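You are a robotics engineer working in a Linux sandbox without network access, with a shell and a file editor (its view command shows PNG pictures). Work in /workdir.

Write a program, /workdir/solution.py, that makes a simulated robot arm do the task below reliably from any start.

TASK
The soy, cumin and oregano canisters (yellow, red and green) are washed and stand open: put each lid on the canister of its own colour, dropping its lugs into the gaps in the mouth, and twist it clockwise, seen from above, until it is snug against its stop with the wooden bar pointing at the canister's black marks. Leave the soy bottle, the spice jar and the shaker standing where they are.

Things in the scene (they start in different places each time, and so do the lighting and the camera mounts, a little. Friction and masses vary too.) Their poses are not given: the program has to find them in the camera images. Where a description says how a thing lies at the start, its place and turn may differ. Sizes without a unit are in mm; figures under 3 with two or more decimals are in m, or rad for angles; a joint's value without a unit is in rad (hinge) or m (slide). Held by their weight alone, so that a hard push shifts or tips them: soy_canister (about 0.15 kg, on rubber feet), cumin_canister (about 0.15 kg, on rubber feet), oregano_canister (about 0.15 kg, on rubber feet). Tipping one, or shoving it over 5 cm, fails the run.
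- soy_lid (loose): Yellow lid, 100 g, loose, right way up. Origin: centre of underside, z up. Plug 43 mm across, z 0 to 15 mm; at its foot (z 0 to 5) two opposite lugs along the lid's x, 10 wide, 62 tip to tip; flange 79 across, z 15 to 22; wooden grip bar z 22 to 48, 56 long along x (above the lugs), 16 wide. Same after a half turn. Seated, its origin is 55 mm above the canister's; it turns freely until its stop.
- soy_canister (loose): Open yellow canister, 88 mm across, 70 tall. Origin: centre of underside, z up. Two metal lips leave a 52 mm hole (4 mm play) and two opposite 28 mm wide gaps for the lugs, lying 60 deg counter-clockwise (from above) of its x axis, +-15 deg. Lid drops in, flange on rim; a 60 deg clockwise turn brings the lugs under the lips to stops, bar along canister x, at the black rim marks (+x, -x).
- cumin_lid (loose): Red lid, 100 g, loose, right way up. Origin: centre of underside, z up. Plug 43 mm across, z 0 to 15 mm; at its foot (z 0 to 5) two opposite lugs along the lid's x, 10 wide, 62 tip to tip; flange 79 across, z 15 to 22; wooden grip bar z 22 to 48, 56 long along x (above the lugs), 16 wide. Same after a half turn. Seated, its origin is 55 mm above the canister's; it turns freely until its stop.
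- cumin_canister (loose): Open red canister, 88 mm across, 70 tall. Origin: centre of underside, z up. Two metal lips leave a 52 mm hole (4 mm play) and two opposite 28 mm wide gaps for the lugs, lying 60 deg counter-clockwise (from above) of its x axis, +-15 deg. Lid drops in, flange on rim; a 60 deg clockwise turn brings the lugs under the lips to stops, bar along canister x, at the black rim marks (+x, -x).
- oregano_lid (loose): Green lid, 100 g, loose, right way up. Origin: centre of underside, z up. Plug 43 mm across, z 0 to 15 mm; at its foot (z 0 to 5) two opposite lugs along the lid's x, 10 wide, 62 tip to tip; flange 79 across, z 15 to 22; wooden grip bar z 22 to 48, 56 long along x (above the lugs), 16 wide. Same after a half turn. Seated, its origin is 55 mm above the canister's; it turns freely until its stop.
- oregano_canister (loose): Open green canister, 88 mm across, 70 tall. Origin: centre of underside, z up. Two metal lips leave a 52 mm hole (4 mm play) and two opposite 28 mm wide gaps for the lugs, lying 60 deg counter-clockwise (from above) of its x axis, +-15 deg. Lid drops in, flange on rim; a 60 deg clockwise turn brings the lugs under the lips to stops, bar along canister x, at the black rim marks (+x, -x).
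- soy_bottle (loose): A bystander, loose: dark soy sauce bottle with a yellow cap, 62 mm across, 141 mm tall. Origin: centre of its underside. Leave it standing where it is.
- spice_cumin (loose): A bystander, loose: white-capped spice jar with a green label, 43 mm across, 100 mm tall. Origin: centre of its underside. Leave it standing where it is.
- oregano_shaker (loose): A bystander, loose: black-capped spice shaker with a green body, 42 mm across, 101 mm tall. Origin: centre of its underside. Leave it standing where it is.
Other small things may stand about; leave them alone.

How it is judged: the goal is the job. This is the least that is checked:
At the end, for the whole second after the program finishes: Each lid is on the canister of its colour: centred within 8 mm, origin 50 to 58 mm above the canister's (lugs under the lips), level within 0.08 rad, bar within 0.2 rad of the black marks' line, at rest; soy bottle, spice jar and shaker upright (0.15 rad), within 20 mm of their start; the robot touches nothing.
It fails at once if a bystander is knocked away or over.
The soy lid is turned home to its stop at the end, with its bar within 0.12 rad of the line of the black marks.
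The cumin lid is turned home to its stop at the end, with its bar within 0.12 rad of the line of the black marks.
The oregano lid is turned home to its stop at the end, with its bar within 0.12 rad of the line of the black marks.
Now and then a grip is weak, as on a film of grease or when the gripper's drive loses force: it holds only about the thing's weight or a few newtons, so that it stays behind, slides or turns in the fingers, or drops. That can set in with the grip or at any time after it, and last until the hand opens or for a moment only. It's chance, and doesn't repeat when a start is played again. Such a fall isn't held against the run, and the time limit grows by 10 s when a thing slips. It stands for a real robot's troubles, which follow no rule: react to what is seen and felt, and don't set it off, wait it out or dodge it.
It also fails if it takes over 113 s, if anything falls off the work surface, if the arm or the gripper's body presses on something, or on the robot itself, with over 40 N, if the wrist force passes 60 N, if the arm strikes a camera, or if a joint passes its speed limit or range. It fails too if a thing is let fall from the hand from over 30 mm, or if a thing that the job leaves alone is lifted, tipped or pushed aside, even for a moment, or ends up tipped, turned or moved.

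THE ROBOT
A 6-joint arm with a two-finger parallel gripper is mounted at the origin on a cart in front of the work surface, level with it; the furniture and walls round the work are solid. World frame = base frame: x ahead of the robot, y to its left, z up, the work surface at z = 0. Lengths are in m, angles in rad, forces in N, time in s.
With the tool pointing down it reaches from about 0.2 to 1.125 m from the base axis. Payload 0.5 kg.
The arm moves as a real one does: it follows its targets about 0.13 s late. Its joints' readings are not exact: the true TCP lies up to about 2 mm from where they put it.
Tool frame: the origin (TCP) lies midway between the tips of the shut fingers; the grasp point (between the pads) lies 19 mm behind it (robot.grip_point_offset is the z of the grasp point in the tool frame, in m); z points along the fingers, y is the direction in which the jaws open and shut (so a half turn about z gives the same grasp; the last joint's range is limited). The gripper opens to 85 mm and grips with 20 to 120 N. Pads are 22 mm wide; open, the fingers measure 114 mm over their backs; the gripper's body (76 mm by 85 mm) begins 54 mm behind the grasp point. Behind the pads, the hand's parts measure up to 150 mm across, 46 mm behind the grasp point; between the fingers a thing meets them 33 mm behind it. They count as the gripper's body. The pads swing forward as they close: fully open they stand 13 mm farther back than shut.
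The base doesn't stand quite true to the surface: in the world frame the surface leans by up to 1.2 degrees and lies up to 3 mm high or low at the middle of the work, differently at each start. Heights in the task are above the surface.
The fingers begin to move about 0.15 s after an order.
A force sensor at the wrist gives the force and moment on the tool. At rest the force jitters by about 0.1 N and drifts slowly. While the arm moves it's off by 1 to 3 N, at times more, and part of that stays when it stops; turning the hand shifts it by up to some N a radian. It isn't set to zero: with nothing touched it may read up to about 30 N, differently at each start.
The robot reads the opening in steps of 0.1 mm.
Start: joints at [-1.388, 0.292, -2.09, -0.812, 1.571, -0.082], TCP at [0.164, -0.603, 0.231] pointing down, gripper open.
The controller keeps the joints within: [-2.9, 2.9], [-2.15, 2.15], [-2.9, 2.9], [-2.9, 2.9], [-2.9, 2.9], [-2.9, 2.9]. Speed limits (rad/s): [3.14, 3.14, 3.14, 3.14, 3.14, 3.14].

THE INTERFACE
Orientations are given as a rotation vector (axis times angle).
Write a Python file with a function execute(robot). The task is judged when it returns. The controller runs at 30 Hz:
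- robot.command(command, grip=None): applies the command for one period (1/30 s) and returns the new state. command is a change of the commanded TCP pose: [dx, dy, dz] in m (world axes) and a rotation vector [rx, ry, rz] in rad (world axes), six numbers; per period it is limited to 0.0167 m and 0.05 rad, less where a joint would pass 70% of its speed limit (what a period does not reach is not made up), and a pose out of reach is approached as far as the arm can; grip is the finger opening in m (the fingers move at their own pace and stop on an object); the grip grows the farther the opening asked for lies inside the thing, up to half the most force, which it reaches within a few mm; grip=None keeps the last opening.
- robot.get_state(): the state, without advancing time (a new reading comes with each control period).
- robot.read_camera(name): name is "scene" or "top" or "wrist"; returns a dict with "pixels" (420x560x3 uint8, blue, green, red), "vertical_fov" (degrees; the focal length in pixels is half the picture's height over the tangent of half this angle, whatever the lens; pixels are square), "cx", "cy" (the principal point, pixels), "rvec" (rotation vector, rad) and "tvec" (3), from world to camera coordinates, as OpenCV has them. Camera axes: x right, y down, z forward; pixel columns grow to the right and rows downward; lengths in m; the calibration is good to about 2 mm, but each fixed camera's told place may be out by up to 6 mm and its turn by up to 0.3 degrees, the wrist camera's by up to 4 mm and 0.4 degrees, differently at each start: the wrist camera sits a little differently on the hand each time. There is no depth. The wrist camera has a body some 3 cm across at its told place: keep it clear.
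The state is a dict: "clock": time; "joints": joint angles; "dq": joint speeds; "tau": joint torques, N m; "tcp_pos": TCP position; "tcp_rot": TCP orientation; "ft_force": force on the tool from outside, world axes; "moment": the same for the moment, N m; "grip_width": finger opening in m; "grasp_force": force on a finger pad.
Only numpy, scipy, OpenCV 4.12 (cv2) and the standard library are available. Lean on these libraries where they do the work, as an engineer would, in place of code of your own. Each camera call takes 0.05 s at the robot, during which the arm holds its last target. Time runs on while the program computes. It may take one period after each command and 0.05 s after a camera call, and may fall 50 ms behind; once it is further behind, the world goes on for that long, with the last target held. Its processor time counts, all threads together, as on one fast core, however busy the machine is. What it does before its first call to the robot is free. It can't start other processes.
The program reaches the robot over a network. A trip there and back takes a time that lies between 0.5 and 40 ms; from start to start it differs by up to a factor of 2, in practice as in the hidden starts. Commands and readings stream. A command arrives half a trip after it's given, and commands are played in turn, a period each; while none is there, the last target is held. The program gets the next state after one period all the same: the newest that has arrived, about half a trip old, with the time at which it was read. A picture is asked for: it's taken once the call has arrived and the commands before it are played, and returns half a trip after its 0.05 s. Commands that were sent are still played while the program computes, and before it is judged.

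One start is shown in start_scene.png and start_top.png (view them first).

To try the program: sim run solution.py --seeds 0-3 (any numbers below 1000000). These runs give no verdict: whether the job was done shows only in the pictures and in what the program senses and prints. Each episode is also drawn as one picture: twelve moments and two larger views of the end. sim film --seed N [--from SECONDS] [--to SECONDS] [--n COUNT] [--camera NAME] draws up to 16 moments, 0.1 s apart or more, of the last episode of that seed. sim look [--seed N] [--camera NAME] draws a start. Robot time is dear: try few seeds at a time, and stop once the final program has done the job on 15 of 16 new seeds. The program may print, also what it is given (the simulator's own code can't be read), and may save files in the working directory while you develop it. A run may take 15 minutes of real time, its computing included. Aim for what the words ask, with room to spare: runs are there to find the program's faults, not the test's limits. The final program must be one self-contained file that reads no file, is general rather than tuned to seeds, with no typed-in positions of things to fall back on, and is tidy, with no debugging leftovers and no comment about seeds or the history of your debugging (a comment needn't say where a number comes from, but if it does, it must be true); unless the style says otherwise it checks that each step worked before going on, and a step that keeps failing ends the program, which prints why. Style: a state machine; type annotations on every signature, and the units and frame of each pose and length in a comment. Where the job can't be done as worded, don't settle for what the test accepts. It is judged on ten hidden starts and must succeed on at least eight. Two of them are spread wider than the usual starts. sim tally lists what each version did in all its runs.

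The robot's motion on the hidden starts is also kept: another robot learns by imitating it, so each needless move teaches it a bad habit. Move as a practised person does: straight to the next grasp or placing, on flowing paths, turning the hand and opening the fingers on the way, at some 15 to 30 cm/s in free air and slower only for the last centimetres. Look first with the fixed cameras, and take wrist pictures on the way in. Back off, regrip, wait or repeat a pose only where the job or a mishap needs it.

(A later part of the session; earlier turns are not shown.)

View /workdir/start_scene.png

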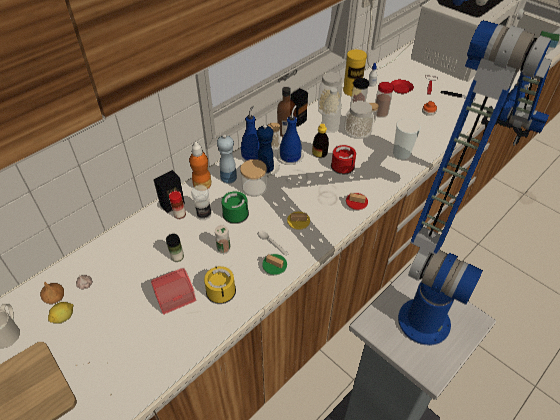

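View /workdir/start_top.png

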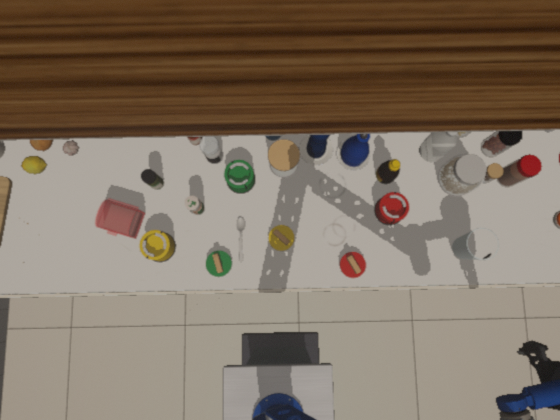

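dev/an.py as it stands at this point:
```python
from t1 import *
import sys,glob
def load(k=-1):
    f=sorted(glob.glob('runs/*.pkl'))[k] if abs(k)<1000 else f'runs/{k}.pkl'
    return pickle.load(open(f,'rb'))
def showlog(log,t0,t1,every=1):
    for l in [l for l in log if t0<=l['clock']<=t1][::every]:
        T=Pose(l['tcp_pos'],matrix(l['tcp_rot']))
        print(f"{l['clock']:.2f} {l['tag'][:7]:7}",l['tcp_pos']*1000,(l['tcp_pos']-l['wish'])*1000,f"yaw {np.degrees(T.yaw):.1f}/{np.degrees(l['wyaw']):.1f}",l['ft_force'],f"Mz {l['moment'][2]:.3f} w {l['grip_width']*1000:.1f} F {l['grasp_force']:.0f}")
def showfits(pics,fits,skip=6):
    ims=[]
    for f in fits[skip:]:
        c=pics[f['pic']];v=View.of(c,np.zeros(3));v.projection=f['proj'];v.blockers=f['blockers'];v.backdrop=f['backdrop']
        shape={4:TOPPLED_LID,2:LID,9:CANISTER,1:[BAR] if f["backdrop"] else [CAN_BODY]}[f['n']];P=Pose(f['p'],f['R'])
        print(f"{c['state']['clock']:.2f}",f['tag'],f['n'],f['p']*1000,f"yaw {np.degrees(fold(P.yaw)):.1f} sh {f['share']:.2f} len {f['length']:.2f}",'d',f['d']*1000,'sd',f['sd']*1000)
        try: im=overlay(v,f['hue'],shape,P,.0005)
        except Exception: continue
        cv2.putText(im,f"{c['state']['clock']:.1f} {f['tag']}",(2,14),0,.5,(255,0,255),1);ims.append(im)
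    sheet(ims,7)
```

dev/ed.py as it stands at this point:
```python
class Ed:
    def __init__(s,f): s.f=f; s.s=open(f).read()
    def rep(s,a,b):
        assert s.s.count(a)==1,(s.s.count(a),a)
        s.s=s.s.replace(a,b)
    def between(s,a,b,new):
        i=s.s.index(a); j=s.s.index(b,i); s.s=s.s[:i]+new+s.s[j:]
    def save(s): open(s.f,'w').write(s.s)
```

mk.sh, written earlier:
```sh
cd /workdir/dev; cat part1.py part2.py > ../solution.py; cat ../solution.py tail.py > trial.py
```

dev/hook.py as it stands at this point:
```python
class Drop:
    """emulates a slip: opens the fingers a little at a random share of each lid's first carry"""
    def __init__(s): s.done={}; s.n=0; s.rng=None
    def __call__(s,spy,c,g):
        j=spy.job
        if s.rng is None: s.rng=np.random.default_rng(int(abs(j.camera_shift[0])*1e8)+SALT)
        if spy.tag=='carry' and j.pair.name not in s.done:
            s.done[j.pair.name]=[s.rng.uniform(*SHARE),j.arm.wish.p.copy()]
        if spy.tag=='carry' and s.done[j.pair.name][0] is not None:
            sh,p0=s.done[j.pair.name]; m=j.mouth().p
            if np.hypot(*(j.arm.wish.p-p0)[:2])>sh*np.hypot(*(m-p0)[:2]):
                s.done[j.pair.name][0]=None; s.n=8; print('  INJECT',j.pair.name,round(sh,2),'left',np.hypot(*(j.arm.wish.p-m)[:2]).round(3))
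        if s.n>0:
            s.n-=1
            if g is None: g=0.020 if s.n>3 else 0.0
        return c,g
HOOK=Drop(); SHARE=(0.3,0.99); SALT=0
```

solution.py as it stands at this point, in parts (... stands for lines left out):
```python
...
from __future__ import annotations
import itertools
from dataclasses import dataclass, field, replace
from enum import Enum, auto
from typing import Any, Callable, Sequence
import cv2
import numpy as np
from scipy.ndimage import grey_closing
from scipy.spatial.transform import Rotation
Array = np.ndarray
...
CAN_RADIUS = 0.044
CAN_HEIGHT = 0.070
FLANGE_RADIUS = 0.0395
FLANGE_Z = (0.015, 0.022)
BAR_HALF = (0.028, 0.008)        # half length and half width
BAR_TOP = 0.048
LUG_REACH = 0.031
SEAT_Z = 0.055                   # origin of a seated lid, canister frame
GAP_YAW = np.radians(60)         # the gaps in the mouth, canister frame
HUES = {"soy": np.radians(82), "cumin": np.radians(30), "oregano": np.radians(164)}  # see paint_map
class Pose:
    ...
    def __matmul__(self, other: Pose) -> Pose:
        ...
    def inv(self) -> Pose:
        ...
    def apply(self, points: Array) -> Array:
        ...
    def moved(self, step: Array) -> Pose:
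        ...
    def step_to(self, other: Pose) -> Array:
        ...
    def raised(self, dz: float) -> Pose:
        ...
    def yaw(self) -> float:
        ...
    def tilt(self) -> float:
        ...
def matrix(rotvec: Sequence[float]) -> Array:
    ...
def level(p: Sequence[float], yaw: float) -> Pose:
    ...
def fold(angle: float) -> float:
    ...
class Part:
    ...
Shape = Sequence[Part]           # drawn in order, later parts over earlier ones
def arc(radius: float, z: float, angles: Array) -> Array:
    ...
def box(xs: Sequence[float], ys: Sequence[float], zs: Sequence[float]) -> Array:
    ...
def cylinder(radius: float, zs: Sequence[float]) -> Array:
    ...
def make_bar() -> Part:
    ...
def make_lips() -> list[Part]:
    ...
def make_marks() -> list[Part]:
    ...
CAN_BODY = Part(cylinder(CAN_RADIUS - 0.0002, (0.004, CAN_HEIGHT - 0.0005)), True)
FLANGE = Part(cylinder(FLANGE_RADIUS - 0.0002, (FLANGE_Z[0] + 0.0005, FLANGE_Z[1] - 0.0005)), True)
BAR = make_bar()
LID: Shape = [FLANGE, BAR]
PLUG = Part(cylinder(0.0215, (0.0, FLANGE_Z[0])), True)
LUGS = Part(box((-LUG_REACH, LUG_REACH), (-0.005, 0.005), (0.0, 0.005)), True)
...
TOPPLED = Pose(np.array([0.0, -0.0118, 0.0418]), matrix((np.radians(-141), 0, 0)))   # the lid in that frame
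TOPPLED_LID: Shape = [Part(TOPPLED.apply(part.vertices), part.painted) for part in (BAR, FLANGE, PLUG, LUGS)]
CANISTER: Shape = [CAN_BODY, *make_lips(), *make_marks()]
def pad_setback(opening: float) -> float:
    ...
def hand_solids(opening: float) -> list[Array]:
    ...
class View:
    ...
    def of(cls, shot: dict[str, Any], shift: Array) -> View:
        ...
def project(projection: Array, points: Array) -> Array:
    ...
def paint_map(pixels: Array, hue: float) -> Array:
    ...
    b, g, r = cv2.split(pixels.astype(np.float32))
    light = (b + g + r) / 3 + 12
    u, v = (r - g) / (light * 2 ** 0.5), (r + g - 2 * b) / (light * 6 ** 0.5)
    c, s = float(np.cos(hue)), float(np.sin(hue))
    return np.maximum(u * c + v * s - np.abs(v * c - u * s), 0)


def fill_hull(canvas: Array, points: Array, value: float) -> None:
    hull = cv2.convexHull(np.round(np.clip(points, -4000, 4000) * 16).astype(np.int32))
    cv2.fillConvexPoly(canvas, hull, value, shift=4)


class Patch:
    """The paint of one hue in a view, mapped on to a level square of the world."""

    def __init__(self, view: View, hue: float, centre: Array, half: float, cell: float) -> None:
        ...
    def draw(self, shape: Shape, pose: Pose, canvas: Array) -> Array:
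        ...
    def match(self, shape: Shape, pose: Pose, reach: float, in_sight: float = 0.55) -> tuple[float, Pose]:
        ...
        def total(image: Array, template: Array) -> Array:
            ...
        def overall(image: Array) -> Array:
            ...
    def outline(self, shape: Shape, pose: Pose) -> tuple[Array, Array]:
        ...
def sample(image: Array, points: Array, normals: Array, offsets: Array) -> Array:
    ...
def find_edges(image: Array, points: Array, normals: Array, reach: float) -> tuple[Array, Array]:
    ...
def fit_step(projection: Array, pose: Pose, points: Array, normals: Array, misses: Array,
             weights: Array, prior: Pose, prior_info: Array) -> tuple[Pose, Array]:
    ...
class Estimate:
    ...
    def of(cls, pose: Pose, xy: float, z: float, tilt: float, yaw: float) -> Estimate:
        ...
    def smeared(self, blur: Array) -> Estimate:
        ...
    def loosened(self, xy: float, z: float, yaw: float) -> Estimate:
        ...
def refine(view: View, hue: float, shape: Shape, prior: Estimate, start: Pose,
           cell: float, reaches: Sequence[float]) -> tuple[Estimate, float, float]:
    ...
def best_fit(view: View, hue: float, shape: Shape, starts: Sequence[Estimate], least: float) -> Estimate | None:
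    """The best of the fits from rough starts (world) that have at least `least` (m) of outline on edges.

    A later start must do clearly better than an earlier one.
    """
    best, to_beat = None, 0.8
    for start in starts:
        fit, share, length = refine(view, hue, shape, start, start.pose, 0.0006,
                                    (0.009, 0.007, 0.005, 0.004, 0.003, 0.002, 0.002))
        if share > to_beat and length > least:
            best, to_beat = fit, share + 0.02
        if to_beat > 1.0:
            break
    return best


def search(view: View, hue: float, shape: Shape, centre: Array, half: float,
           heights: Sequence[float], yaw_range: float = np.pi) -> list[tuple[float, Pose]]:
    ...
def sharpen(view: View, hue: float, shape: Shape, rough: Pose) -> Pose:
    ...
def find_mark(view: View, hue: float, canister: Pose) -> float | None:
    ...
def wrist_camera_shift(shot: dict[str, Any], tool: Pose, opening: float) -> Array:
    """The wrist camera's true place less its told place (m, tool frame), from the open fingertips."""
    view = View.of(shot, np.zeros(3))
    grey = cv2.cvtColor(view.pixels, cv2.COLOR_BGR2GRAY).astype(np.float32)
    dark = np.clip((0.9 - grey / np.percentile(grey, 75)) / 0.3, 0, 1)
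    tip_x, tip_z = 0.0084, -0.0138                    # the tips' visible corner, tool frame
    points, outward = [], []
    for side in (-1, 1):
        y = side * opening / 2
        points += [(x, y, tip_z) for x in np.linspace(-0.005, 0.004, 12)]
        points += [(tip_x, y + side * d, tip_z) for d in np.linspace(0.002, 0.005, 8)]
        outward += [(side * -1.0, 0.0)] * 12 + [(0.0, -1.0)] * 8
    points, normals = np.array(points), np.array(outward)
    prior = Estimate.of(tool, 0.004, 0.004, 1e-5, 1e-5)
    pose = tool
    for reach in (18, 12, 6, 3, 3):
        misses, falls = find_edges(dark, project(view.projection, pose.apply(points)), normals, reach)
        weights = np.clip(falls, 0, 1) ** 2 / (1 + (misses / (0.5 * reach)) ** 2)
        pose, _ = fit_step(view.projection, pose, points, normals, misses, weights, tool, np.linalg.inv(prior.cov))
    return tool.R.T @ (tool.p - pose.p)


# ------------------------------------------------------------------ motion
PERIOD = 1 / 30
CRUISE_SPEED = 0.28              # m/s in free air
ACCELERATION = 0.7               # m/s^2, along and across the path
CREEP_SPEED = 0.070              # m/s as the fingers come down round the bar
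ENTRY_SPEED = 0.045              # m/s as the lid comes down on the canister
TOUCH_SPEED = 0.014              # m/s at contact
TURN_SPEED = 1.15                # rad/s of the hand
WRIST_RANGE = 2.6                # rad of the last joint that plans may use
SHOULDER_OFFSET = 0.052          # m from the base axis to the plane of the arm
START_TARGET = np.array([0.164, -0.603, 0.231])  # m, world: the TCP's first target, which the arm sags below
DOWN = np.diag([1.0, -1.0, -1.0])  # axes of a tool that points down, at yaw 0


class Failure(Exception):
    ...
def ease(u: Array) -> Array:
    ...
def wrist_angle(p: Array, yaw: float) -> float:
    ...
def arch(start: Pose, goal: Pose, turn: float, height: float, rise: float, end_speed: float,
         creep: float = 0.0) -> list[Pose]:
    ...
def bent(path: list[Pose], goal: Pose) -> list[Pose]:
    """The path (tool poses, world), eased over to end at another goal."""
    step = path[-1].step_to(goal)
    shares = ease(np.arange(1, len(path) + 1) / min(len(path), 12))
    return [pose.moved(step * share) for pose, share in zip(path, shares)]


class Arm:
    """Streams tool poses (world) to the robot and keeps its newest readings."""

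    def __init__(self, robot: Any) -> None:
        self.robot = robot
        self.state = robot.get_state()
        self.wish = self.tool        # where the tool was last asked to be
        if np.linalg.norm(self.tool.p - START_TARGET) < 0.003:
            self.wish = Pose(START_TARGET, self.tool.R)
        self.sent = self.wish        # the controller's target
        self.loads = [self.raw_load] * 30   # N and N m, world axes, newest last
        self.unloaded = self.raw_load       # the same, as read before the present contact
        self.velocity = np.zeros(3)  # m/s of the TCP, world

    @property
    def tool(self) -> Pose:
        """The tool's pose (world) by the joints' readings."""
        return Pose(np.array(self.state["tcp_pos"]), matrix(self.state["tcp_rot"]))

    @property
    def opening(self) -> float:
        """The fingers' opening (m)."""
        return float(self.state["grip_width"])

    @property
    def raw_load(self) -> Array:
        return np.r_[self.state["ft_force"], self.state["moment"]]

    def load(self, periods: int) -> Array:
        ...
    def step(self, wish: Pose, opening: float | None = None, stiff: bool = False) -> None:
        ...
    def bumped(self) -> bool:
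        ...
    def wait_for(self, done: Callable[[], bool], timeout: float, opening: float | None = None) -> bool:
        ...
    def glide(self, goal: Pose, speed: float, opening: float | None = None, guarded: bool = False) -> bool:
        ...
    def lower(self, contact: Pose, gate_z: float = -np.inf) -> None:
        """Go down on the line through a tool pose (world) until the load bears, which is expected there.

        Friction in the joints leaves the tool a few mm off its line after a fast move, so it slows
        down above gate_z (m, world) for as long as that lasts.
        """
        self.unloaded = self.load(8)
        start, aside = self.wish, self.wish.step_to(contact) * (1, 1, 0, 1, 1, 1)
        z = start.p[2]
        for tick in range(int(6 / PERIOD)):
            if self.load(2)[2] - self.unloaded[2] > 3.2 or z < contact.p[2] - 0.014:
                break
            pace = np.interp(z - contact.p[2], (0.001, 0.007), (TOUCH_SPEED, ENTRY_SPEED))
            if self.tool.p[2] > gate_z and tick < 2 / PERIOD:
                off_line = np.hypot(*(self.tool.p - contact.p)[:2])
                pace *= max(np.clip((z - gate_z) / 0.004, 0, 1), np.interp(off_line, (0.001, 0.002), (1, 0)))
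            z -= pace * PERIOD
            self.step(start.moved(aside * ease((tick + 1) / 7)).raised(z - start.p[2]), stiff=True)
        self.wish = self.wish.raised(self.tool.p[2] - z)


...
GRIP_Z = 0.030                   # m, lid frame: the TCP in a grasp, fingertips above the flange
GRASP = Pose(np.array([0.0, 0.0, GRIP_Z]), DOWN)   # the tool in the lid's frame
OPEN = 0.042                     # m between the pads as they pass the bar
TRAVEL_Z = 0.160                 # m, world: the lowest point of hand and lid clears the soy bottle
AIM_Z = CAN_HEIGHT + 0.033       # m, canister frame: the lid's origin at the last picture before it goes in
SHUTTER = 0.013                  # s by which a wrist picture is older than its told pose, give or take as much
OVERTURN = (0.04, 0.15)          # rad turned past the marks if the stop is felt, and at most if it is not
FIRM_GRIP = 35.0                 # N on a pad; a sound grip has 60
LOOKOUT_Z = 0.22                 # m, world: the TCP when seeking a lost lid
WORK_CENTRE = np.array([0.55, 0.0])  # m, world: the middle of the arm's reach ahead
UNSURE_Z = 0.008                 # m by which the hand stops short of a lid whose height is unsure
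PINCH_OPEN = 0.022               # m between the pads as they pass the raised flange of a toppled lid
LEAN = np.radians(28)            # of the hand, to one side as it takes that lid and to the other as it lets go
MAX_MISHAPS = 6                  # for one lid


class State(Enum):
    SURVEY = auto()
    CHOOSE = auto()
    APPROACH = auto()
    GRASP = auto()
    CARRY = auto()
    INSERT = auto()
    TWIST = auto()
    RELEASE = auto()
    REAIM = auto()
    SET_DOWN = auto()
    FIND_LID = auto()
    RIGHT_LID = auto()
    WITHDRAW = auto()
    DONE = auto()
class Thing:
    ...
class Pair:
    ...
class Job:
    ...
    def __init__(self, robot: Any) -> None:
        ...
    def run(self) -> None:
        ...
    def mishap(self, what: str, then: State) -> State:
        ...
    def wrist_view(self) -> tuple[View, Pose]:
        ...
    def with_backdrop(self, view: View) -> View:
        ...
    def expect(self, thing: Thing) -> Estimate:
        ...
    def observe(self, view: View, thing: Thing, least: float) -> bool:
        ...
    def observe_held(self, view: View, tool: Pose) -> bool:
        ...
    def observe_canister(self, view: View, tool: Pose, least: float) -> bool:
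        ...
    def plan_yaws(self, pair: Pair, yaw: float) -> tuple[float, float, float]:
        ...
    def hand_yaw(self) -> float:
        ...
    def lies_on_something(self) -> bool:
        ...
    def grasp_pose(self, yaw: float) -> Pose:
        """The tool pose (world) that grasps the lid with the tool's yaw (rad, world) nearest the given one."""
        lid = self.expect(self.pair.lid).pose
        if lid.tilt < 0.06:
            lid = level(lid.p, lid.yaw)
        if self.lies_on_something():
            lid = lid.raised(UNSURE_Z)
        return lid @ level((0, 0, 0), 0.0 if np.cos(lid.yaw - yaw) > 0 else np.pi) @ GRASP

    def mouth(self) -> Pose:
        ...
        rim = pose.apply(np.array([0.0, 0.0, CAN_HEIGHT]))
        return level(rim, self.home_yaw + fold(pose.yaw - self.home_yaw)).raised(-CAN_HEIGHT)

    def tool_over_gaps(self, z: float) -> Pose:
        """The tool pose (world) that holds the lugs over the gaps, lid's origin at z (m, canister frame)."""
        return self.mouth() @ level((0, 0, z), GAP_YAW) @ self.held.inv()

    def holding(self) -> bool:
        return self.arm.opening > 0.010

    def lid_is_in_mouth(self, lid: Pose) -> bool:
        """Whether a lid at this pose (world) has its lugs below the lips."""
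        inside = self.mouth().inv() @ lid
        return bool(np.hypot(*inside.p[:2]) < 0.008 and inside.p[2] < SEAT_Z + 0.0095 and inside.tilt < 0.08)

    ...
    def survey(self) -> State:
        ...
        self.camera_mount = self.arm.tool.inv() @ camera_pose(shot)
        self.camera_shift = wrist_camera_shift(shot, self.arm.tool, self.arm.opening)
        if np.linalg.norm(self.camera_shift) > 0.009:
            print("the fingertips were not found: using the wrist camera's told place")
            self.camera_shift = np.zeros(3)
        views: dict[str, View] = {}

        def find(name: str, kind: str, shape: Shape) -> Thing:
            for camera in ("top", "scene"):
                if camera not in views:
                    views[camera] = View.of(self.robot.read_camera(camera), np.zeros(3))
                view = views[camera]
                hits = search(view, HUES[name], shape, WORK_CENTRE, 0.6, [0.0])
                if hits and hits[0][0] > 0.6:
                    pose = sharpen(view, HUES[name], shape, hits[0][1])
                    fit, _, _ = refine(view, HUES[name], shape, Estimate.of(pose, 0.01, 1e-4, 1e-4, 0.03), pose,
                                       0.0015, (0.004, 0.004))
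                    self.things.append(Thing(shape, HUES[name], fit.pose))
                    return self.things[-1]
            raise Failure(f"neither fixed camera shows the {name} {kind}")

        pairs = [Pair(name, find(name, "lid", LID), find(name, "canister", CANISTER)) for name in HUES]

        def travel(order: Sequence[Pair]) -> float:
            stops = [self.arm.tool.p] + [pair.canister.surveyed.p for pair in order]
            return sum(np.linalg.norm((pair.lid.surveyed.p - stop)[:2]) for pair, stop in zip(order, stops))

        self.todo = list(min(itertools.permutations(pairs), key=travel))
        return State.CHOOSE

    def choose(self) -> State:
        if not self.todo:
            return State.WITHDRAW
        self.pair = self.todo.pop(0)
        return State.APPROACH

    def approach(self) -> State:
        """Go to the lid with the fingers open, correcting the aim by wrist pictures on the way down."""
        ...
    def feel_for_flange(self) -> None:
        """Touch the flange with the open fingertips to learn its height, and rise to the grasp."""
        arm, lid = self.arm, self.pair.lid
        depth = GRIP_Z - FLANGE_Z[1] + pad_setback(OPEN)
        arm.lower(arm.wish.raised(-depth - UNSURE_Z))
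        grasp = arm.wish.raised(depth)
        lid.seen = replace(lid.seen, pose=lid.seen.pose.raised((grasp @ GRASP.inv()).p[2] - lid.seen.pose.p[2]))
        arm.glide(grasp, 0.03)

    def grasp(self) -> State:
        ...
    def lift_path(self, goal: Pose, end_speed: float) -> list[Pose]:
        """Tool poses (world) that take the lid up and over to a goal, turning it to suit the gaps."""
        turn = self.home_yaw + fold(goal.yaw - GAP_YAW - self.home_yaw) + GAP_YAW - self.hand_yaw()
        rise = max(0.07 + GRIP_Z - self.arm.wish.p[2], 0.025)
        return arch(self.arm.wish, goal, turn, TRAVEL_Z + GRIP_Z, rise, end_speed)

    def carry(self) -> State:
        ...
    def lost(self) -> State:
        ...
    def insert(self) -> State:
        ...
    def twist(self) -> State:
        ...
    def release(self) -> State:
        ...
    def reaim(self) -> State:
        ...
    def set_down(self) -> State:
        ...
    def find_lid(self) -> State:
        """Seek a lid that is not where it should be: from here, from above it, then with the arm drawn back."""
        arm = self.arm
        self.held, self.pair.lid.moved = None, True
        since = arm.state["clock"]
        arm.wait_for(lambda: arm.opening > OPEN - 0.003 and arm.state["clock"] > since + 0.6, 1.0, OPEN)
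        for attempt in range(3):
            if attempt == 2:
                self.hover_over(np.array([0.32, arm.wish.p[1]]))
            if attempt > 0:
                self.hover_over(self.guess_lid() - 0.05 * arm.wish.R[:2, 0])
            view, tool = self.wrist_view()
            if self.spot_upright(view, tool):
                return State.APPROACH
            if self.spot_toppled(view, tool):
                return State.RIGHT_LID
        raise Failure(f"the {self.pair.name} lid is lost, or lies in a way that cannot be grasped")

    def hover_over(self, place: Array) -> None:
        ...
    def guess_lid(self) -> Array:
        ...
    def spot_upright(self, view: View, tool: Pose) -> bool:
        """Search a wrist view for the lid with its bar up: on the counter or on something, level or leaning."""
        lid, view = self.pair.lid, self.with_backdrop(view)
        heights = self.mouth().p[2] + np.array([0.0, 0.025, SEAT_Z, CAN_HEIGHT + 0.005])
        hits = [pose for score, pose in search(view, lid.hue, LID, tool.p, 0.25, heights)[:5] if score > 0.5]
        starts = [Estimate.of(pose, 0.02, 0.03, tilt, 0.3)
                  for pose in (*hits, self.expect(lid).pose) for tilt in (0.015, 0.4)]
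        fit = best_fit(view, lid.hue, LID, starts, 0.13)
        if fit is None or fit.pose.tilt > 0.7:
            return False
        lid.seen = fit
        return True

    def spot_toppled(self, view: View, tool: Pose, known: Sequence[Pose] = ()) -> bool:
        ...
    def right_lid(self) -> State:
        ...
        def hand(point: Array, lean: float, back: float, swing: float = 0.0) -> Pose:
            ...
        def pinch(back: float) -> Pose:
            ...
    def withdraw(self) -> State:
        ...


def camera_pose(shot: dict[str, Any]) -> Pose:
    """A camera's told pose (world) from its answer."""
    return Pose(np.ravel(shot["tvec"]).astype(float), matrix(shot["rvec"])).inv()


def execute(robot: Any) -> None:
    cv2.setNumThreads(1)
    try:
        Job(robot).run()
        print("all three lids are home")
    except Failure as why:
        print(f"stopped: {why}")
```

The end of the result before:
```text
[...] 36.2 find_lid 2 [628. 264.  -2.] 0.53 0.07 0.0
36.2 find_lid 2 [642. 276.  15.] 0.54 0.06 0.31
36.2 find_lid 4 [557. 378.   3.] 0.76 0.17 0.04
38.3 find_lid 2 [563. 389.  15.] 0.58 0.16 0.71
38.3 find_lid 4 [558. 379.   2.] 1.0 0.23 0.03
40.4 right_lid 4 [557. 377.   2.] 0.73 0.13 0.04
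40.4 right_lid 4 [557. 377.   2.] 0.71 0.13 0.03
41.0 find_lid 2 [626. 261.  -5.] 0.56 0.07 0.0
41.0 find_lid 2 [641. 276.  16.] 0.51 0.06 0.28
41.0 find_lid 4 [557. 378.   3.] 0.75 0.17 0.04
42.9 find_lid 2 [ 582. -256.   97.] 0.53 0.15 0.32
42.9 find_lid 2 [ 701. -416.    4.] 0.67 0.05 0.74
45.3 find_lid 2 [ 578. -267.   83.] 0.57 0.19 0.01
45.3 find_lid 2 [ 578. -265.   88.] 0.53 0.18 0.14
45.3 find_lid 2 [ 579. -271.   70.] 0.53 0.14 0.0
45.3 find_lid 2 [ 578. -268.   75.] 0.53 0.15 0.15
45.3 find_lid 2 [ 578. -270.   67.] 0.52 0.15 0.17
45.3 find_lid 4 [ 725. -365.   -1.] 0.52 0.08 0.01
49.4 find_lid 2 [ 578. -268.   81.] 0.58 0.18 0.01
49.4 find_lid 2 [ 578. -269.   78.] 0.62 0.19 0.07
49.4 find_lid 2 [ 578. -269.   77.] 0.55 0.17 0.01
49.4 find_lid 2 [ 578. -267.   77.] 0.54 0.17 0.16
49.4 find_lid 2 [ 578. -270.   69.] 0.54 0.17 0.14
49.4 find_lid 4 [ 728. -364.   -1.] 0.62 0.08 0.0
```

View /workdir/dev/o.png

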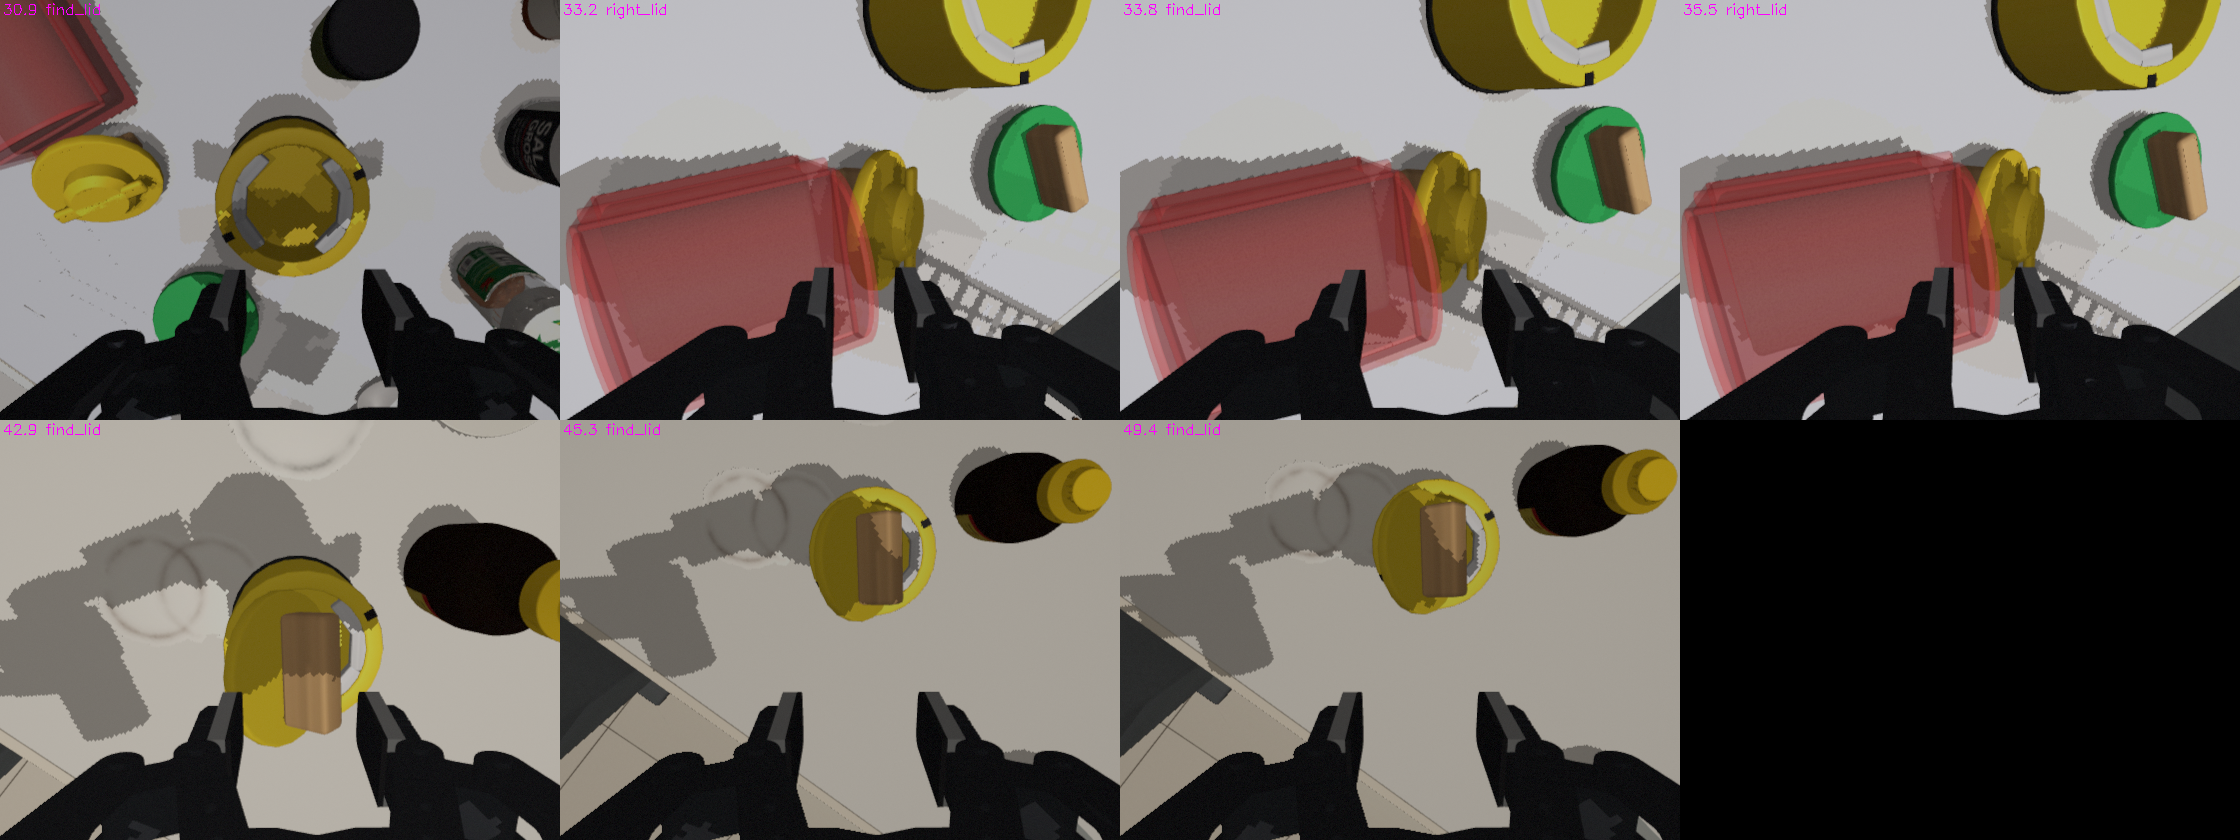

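```bash
cd /workdir/dev; cat > t10.py <<'EOF'
from an import *
import time
log,pics,fits=load(922240839)
ims=[]
for t in (42.9,45.3,49.4):
    fs=[f for f in fits if abs(pics[f['pic']]['state']['clock']-t)<.06 and f['n']==2]
    f=fs[0];c=pics[f['pic']];v=View.of(c,np.zeros(3));v.projection=f['proj'];v.blockers=f['blockers'];v.backdrop=f['backdrop']
    hits=[(s,p) for s,p in search(v,f['hue'],LID,c['state']['tcp_pos'],.25,np.array([0,.025,.055,.075]))[:5]]
    print(t,[(round(s,2),(p.p*1000).round()) for s,p in hits])
    best=None
    for s,p in hits:
      if s<.4: continue
      for z in (0,):
       for roll in (-.5,.5):
        top=np.array([0,0,.035])
        st=p@Pose(top,matrix((roll,0,0)))@Pose(-top,np.eye(3))
        t0=time.time()
        r=refine(v,f['hue'],LID,Estimate.of(st,.02,.03,.4,.3),st,.0006,(0.009, 0.007, 0.005, 0.004, 0.003, 0.002, 0.002))
        print('  ',roll,(r[0].pose.p*1000).round(),round(r[0].pose.tilt,2),round(r[1],2),round(r[2],2),round(time.time()-t0,3))
        if best is None or r[1]>best[1]: best=r
    ims.append(overlay(v,f['hue'],LID,best[0].pose,.0005))
sheet(ims,3)
EOF
python3 t10.py
```

```text
42.9 [(0.56, array([ 577., -273.,   75.])), (0.52, array([ 582., -270.,   55.])), (0.52, array([ 581., -282.,   25.])), (0.5, array([ 717., -383.,    0.])), (0.49, array([ 582., -286.,    0.]))]
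   -0.5 [ 596. -303.   72.] 1.2 0.66 0.13 0.019
   0.5 [ 560. -262.   69.] 0.73 0.76 0.13 0.015
   -0.5 [ 605. -290.   64.] 0.99 0.46 0.1 0.014
   0.5 [ 560. -261.   66.] 0.74 0.72 0.13 0.017
   -0.5 [ 595. -299.   29.] 0.77 0.21 0.05 0.019
   0.5 [ 582. -275.   35.] 0.08 0.34 0.08 0.018
   -0.5 [ 726. -401.    1.] 0.67 0.94 0.07 0.016
   0.5 [ 716. -375.   11.] 0.43 0.65 0.05 0.016
   -0.5 [ 577. -297.    7.] 0.45 0.42 0.09 0.018
   0.5 [ 585. -279.    0.] 0.24 0.41 0.08 0.018
45.3 [(0.61, array([ 579., -269.,   75.])), (0.61, array([ 581., -272.,   55.])), (0.56, array([ 581., -281.,   25.])), (0.53, array([ 709., -327.,   55.])), (0.51, array([ 698., -319.,   75.]))]
   -0.5 [ 585. -278.   59.] 0.28 0.5 0.12 0.019
   0.5 [ 562. -262.   68.] 0.67 0.84 0.18 0.019
   -0.5 [ 587. -279.   54.] 0.35 0.52 0.13 0.021
   0.5 [ 562. -262.   67.] 0.67 0.84 0.19 0.022
   -0.5 [ 598. -285.   38.] 0.61 0.24 0.06 0.024
   0.5 [ 561. -262.   67.] 0.67 0.81 0.2 0.024
   -0.5 [ 720. -321.   58.] 0.37 0.21 0.04 0.017
   0.5 [ 690. -320.   70.] 0.49 0.38 0.07 0.01
   -0.5 [ 710. -314.   80.] 0.38 0.22 0.04 0.009
   0.5 [ 680. -317.   80.] 0.59 0.34 0.07 0.009
49.4 [(0.63, array([ 579., -273.,   55.])), (0.62, array([ 576., -270.,   75.])), (0.57, array([ 584., -279.,   25.])), (0.5, array([ 725., -348.,   25.])), (0.48, array([ 587., -282.,    0.]))]
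   -0.5 [ 583. -275.   60.] 0.2 0.68 0.17 0.016
   0.5 [ 562. -262.   67.] 0.65 0.83 0.19 0.015
   -0.5 [ 580. -272.   69.] 0.12 0.65 0.16 0.011
   0.5 [ 562. -262.   68.] 0.66 0.83 0.17 0.01
   -0.5 [ 587. -291.   24.] 0.37 0.21 0.05 0.013
   0.5 [ 573. -263.   39.] 0.51 0.25 0.04 0.016
   -0.5 [ 733. -353.   19.] 0.74 0.44 0.08 0.015
   0.5 [ 701. -321.   69.] 0.5 0.32 0.05 0.015
   -0.5 [ 589. -294.    4.] 0.41 0.23 0.05 0.016
   0.5 [ 577. -264.   12.] 0.54 0.24 0.04 0.012
```

```bash
cd /workdir/dev; cat > e10.py <<'EOF'
from ed import Ed
e=Ed('part2.py')
e.rep("UNSURE_Z = 0.008                 # m by which the hand stops short of a lid whose height is unsure","STANDOFF = 0.016                 # m by which the hand stops short of a lid whose height is unsure")
e.rep("            lid = lid.raised(UNSURE_Z)\n","            lid = lid @ level((0, 0, STANDOFF), 0.0)\n")
e.rep("""        arm.lower(arm.wish.raised(-depth - UNSURE_Z))
        grasp = arm.wish.raised(depth)
        lid.seen = replace(lid.seen, pose=lid.seen.pose.raised((grasp @ GRASP.inv()).p[2] - lid.seen.pose.p[2]))
""","""        start, unloaded = arm.wish, arm.load(8)
        for ahead in np.arange(0.0, STANDOFF + depth + 0.014, 1.5 * TOUCH_SPEED * PERIOD):
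            arm.step(start @ level((0, 0, ahead), 0.0))
            if (unloaded - arm.load(2))[:3] @ start.R[:, 2] > TOUCH_FORCE:
                break
        grasp = start @ level((0, 0, start.inv().apply(arm.tool.p)[2] - depth), 0.0)
        lid.seen = replace(lid.seen, pose=grasp @ GRASP.inv())
""")
e.rep("to learn its height, and rise to the grasp.","to learn its height, and draw back to the grasp.")
e.rep("self.unloaded[2] > 3.2 or","self.unloaded[2] > TOUCH_FORCE or")
e.rep("TURN_SPEED = 1.15 ","TOUCH_FORCE = 3.2                # N that count as contact in a slow move\nTURN_SPEED = 1.15 ")
e.rep("""        fit = best_fit(view, lid.hue, LID, starts, 0.13)
        if fit is None or fit.pose.tilt > 0.7:""","""        bar = level((0, 0, BAR.vertices[:, 2].mean()), 0.0)
        starts += [Estimate.of(pose @ Pose(bar.p, matrix((roll, 0, 0))) @ bar.inv(), 0.02, 0.03, 0.4, 0.3)
                   for pose in hits[:2] for roll in (-0.5, 0.5)]
        fit = best_fit(view, lid.hue, LID, starts, 0.13)
        if fit is None or fit.pose.tilt > 0.8:""")
e.save()
EOF
python3 e10.py; sed -i 's/SHARE=(0.3,0.99)/SHARE=(0.84,0.93)/' hook.py; sh mk.sh; cd ..; sim run dev/drop.py --seeds 10,12 | grep -v drawn
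```

```text
seed 10: ran (52.39 s, 1.14 s of it while the program computed)
  peaks (forces smoothed over 0.04 s; joint_speed as a share of its limit): {'wrist_N': 17.11, 'joint_speed': 0.44}
  printed:
      INJECT cumin 0.9 left 0.025
    cumin lid: slipped out of the fingers
      [14.17] insert -> TWIST  seat err [0.54 0.25 1.9 ]
    cumin lid: home, bar -0.011 rad from the marks
      INJECT oregano 0.92 left 0.018
    oregano lid: slipped out of the fingers
      [29.88] insert -> TWIST  seat err [0.24 0.52 3.09]
    oregano lid: is 0.40 rad short of its stop
    oregano lid: home, bar -0.008 rad from the marks
      INJECT soy 0.91 left 0.014
    soy lid: slipped out of the fingers
      [47.16] insert -> TWIST  seat err [-0.29  0.2   0.33]
    soy lid: home, bar -0.013 rad from the marks
    all three lids are home
      WEAK at 7.54 in carry 2.29s after grip until 7.81 find_lid lastF 0
      WEAK at 22.38 in carry 1.99s after grip until 22.64 find_lid lastF 0
      WEAK at 39.96 in carry 1.76s after grip until 40.23 find_lid lastF 0
      WEAK at 44.81 in reaim 0.23s after grip until 50.23 release lastF 19
    saved /workdir/dev/runs/922259866.pkl
seed 12: ran (51.48 s, 1.77 s of it while the program computed)
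  peaks (forces smoothed over 0.04 s; joint_speed as a share of its limit): {'wrist_N': 16.71, 'joint_speed': 0.43}
  printed:
      INJECT oregano 0.89 left 0.021
    oregano lid: slipped out of the fingers
      [13.79] insert -> TWIST  seat err [1.07 1.19 7.62]
    oregano lid: home, bar -0.018 rad from the marks
      INJECT cumin 0.84 left 0.025
    cumin lid: slipped out of the fingers
      [29.22] insert -> TWIST  seat err [0.49 0.09 1.65]
    cumin lid: home, bar +0.048 rad from the marks
    soy lid: the grip has gone weak
      INJECT soy 0.88 left 0.02
    soy lid: slipped out of the fingers
      [46.73] insert -> TWIST  seat err [-0.21  0.05  0.72]
    soy lid: home, bar +0.013 rad from the marks
    all three lids are home
      WEAK at 6.95 in carry 2.02s after grip until 7.18 find_lid lastF 0
      WEAK at 21.51 in carry 2.28s after grip until 21.74 find_lid lastF 0
      WEAK at 35.38 in carry 0.23s after grip until 36.75 find_lid lastF 8
      WEAK at 40.11 in carry 1.92s after grip until 40.34 find_lid lastF 0
      WEAK at 44.36 in reaim 0.23s after grip until 49.33 release lastF 36
    saved /workdir/dev/runs/922261088.pkl
2 run
```

```bash
cd /workdir/dev; cat > e11.py <<'EOF'
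from ed import Ed
e=Ed('part2.py')
e.rep("np.array([0.32, arm.wish.p[1]])","np.array([DRAWN_BACK_X, arm.wish.p[1]])")
e.rep("WORK_CENTRE = np","DRAWN_BACK_X = 0.32              # m, world: the TCP when the arm clears the fixed cameras' sight\nWORK_CENTRE = np")
e.rep("""    def raw_load(self) -> Array:
""","""    def raw_load(self) -> Array:
        \"\"\"The newest force (N) and moment (N m) on the tool, world axes.\"\"\"
""")
e.rep("""    def holding(self) -> bool:
""","""    def holding(self) -> bool:
        \"\"\"Whether something still keeps the shut fingers apart.\"\"\"
""")
e.rep("""    def choose(self) -> State:
""","""    def choose(self) -> State:
        \"\"\"Take up the next pair, if one is left.\"\"\"
""")
e.rep("""        def find(name: str, kind: str, shape: Shape) -> Thing:
""","""        def find(name: str, kind: str, shape: Shape) -> Thing:
            \"\"\"A thing that stands on the counter, by the first fixed camera that shows it.\"\"\"
""")
e.rep("""        def travel(order: Sequence[Pair]) -> float:
""","""        def travel(order: Sequence[Pair]) -> float:
            \"\"\"The way (m) the empty hand has to go.\"\"\"
""")
e.rep("to a goal, turning it to suit the gaps.","to a goal, reached at end_speed (m/s).")
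e.rep("""def execute(robot: Any) -> None:
""","""def execute(robot: Any) -> None:
    \"\"\"Do the job, or print why it could not be done.\"\"\"
""")
e.save()
e=Ed('part1.py')
e.rep("""value: float) -> None:
    hull""","""value: float) -> None:
    \"\"\"Fill the convex hull of points (pixels) with a value.\"\"\"
    hull""")
e.rep('''"""The wrist camera's true place less its told place (m, tool frame), from the open fingertips."""''','''"""The wrist camera's true place less its told place (m, tool frame), from the open fingertips.

    The picture was taken at the tool pose (world) and the opening (m) given.
    """''')
e.rep("# the tips' visible corner, tool frame","# m, tool frame: the tips' visible corner")
e.rep("The best of the fits from rough starts","The best of the fits from rough starts")
e.save()
EOF
python3 e11.py; sh mk.sh; cd ..; python3 - <<'EOF'
import ast,re
src=open('solution.py').read();t=ast.parse(src)
for n in ast.walk(t):
    if isinstance(n,ast.FunctionDef):
        if n.returns is None or any(a.annotation is None and a.arg not in('self','cls') for a in n.args.args): print('ann',n.name)
        if len(re.findall(r'\b'+n.name+r'\b',src))<2: print('unused',n.name)
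for n in t.body:
    if isinstance(n,ast.Assign):
        for x in n.targets:
            if len(re.findall(r'\b'+x.id+r'\b',src))<2: print('unused',x.id)
print([i for i,l in enumerate(src.splitlines()) if len(l)>120 or l.endswith('\\') or re.search('seed|DBG|debug',l)], len(src.splitlines()))
EOF
sim run solution.py --seeds 100-103
```

```text
unused execute
unused __matmul__
[] 1203
seed 100: ran (32.36 s, 1.02 s of it while the program computed)
  peaks (forces smoothed over 0.04 s; joint_speed as a share of its limit): {'wrist_N': 7.63, 'joint_speed': 0.44}
  printed:
    cumin lid: home, bar -0.008 rad from the marks
    soy lid: the grip has gone weak
    soy lid: home, bar -0.000 rad from the marks
    oregano lid: home, bar -0.019 rad from the marks
    all three lids are home
seed 101: ran (28.85 s, 0.67 s of it while the program computed)
  peaks (forces smoothed over 0.04 s; joint_speed as a share of its limit): {'wrist_N': 7.17, 'joint_speed': 0.44}
  printed:
    oregano lid: home, bar -0.014 rad from the marks
    cumin lid: home, bar -0.013 rad from the marks
    soy lid: home, bar -0.013 rad from the marks
    all three lids are home
seed 102: ran (30.31 s, 0.57 s of it while the program computed)
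  peaks (forces smoothed over 0.04 s; joint_speed as a share of its limit): {'wrist_N': 14.23, 'joint_speed': 0.43}
  printed:
    oregano lid: home, bar -0.005 rad from the marks
    soy lid: home, bar -0.012 rad from the marks
    cumin lid: home, bar -0.002 rad from the marks
    all three lids are home
seed 103: ran (30.64 s, 0.72 s of it while the program computed)
  peaks (forces smoothed over 0.04 s; joint_speed as a share of its limit): {'wrist_N': 10.47, 'joint_speed': 0.42}
  printed:
    oregano lid: home, bar -0.003 rad from the marks
    soy lid: home, bar +0.041 rad from the marks
    cumin lid: home, bar -0.013 rad from the marks
    all three lids are home
seed 100 drawn, picture: /workdir/pics/film_52_100.png
seed 101 drawn, picture: /workdir/pics/film_52_101.png
seed 102 drawn, picture: /workdir/pics/film_52_102.png
seed 103 drawn, picture: /workdir/pics/film_52_103.png
4 run
```

View /workdir/pics/film_52_103.png

```bash
cd /workdir; sim run solution.py --seeds 104-109
```

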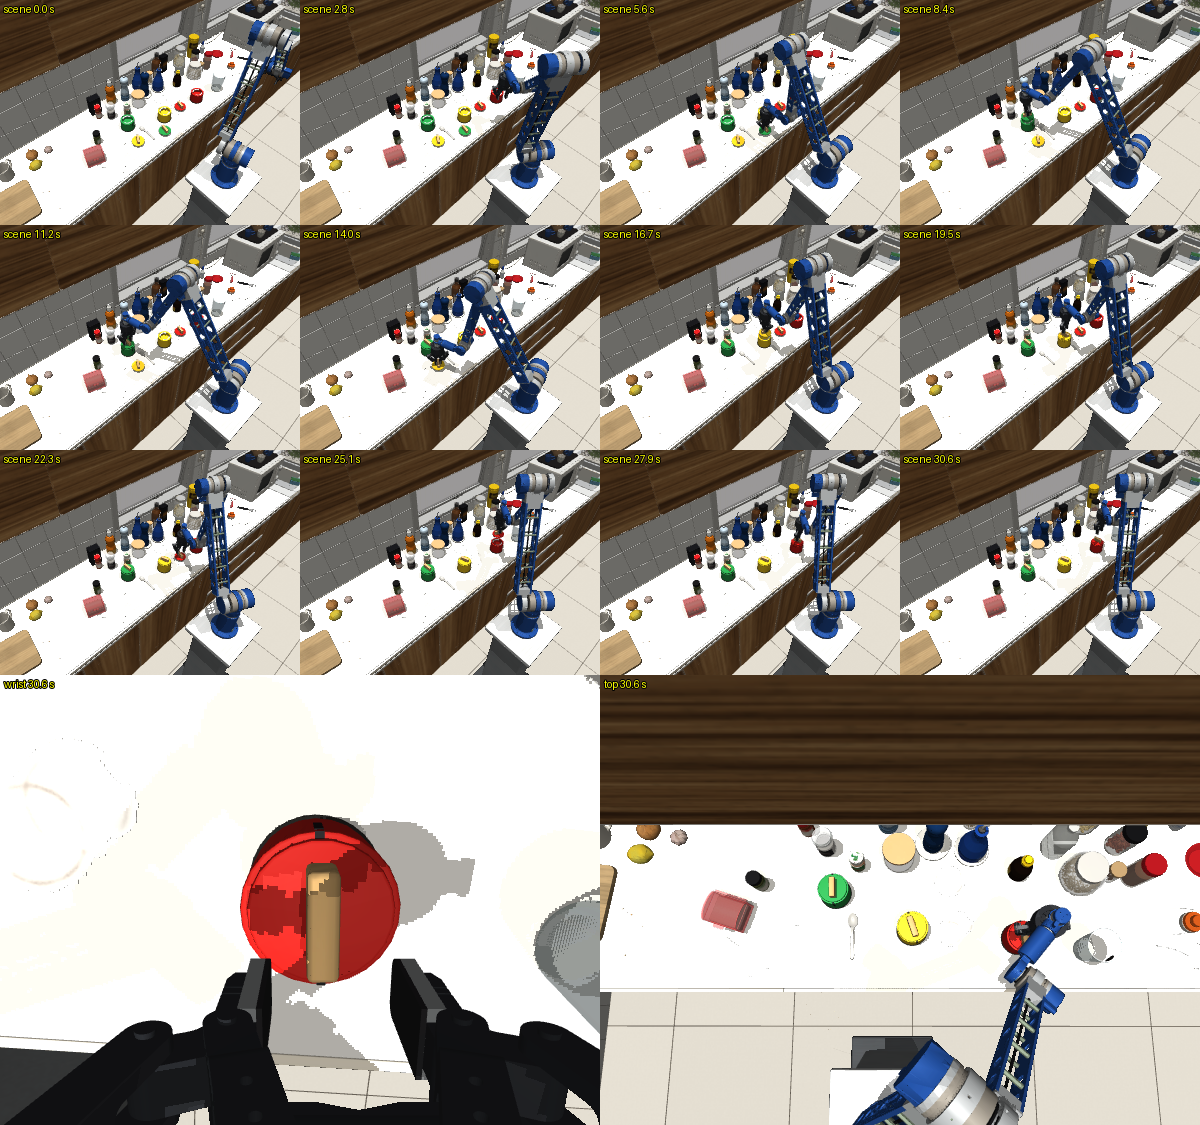

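```text
seed 104: ran (48.42 s, 1.18 s of it while the program computed)
  peaks (forces smoothed over 0.04 s; joint_speed as a share of its limit): {'wrist_N': 22.42, 'joint_speed': 0.59}
  printed:
    oregano lid: the grip has gone weak
    oregano lid: the fingers missed the bar
    oregano lid: the grip has gone weak
    oregano lid: the fingers missed the bar
    oregano lid: home, bar -0.006 rad from the marks
    soy lid: home, bar -0.011 rad from the marks
    cumin lid: home, bar -0.010 rad from the marks
    all three lids are home
seed 105: ran (29.12 s, 0.57 s of it while the program computed)
  peaks (forces smoothed over 0.04 s; joint_speed as a share of its limit): {'wrist_N': 7.79, 'joint_speed': 0.43}
  printed:
    oregano lid: home, bar -0.002 rad from the marks
    cumin lid: home, bar +0.002 rad from the marks
    soy lid: home, bar -0.005 rad from the marks
    all three lids are home
seed 106: ran (32.52 s, 0.92 s of it while the program computed)
  peaks (forces smoothed over 0.04 s; joint_speed as a share of its limit): {'wrist_N': 16.17, 'joint_speed': 0.44}
  printed:
    cumin lid: the grip has gone weak
    cumin lid: home, bar -0.004 rad from the marks
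    oregano lid: home, bar -0.005 rad from the marks
    soy lid: home, bar +0.001 rad from the marks
    all three lids are home
seed 107: ran (29.2 s, 0.59 s of it while the program computed)
  peaks (forces smoothed over 0.04 s; joint_speed as a share of its limit): {'wrist_N': 8.66, 'joint_speed': 0.41}
  printed:
    soy lid: home, bar -0.010 rad from the marks
    cumin lid: home, bar -0.014 rad from the marks
    oregano lid: home, bar +0.024 rad from the marks
    all three lids are home
seed 108: ran (30.57 s, 0.89 s of it while the program computed)
  peaks (forces smoothed over 0.04 s; joint_speed as a share of its limit): {'wrist_N': 10.56, 'joint_speed': 0.44}
  printed:
    soy lid: home, bar -0.008 rad from the marks
    oregano lid: home, bar -0.010 rad from the marks
    cumin lid: home, bar -0.006 rad from the marks
    all three lids are home
seed 109: ran (28.69 s, 0.64 s of it while the program computed)
  peaks (forces smoothed over 0.04 s; joint_speed as a share of its limit): {'wrist_N': 7.74, 'joint_speed': 0.43}
  printed:
    oregano lid: home, bar -0.010 rad from the marks
    cumin lid: home, bar -0.007 rad from the marks
    soy lid: home, bar +0.007 rad from the marks
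    all three lids are home
seed 104 drawn, picture: /workdir/pics/film_58_104.png
seed 105 drawn, picture: /workdir/pics/film_58_105.png
seed 106 drawn, picture: /workdir/pics/film_58_106.png
seed 107 drawn, picture: /workdir/pics/film_58_107.png
seed 108 drawn, picture: /workdir/pics/film_58_108.png
seed 109 drawn, picture: /workdir/pics/film_58_109.png
6 run
```

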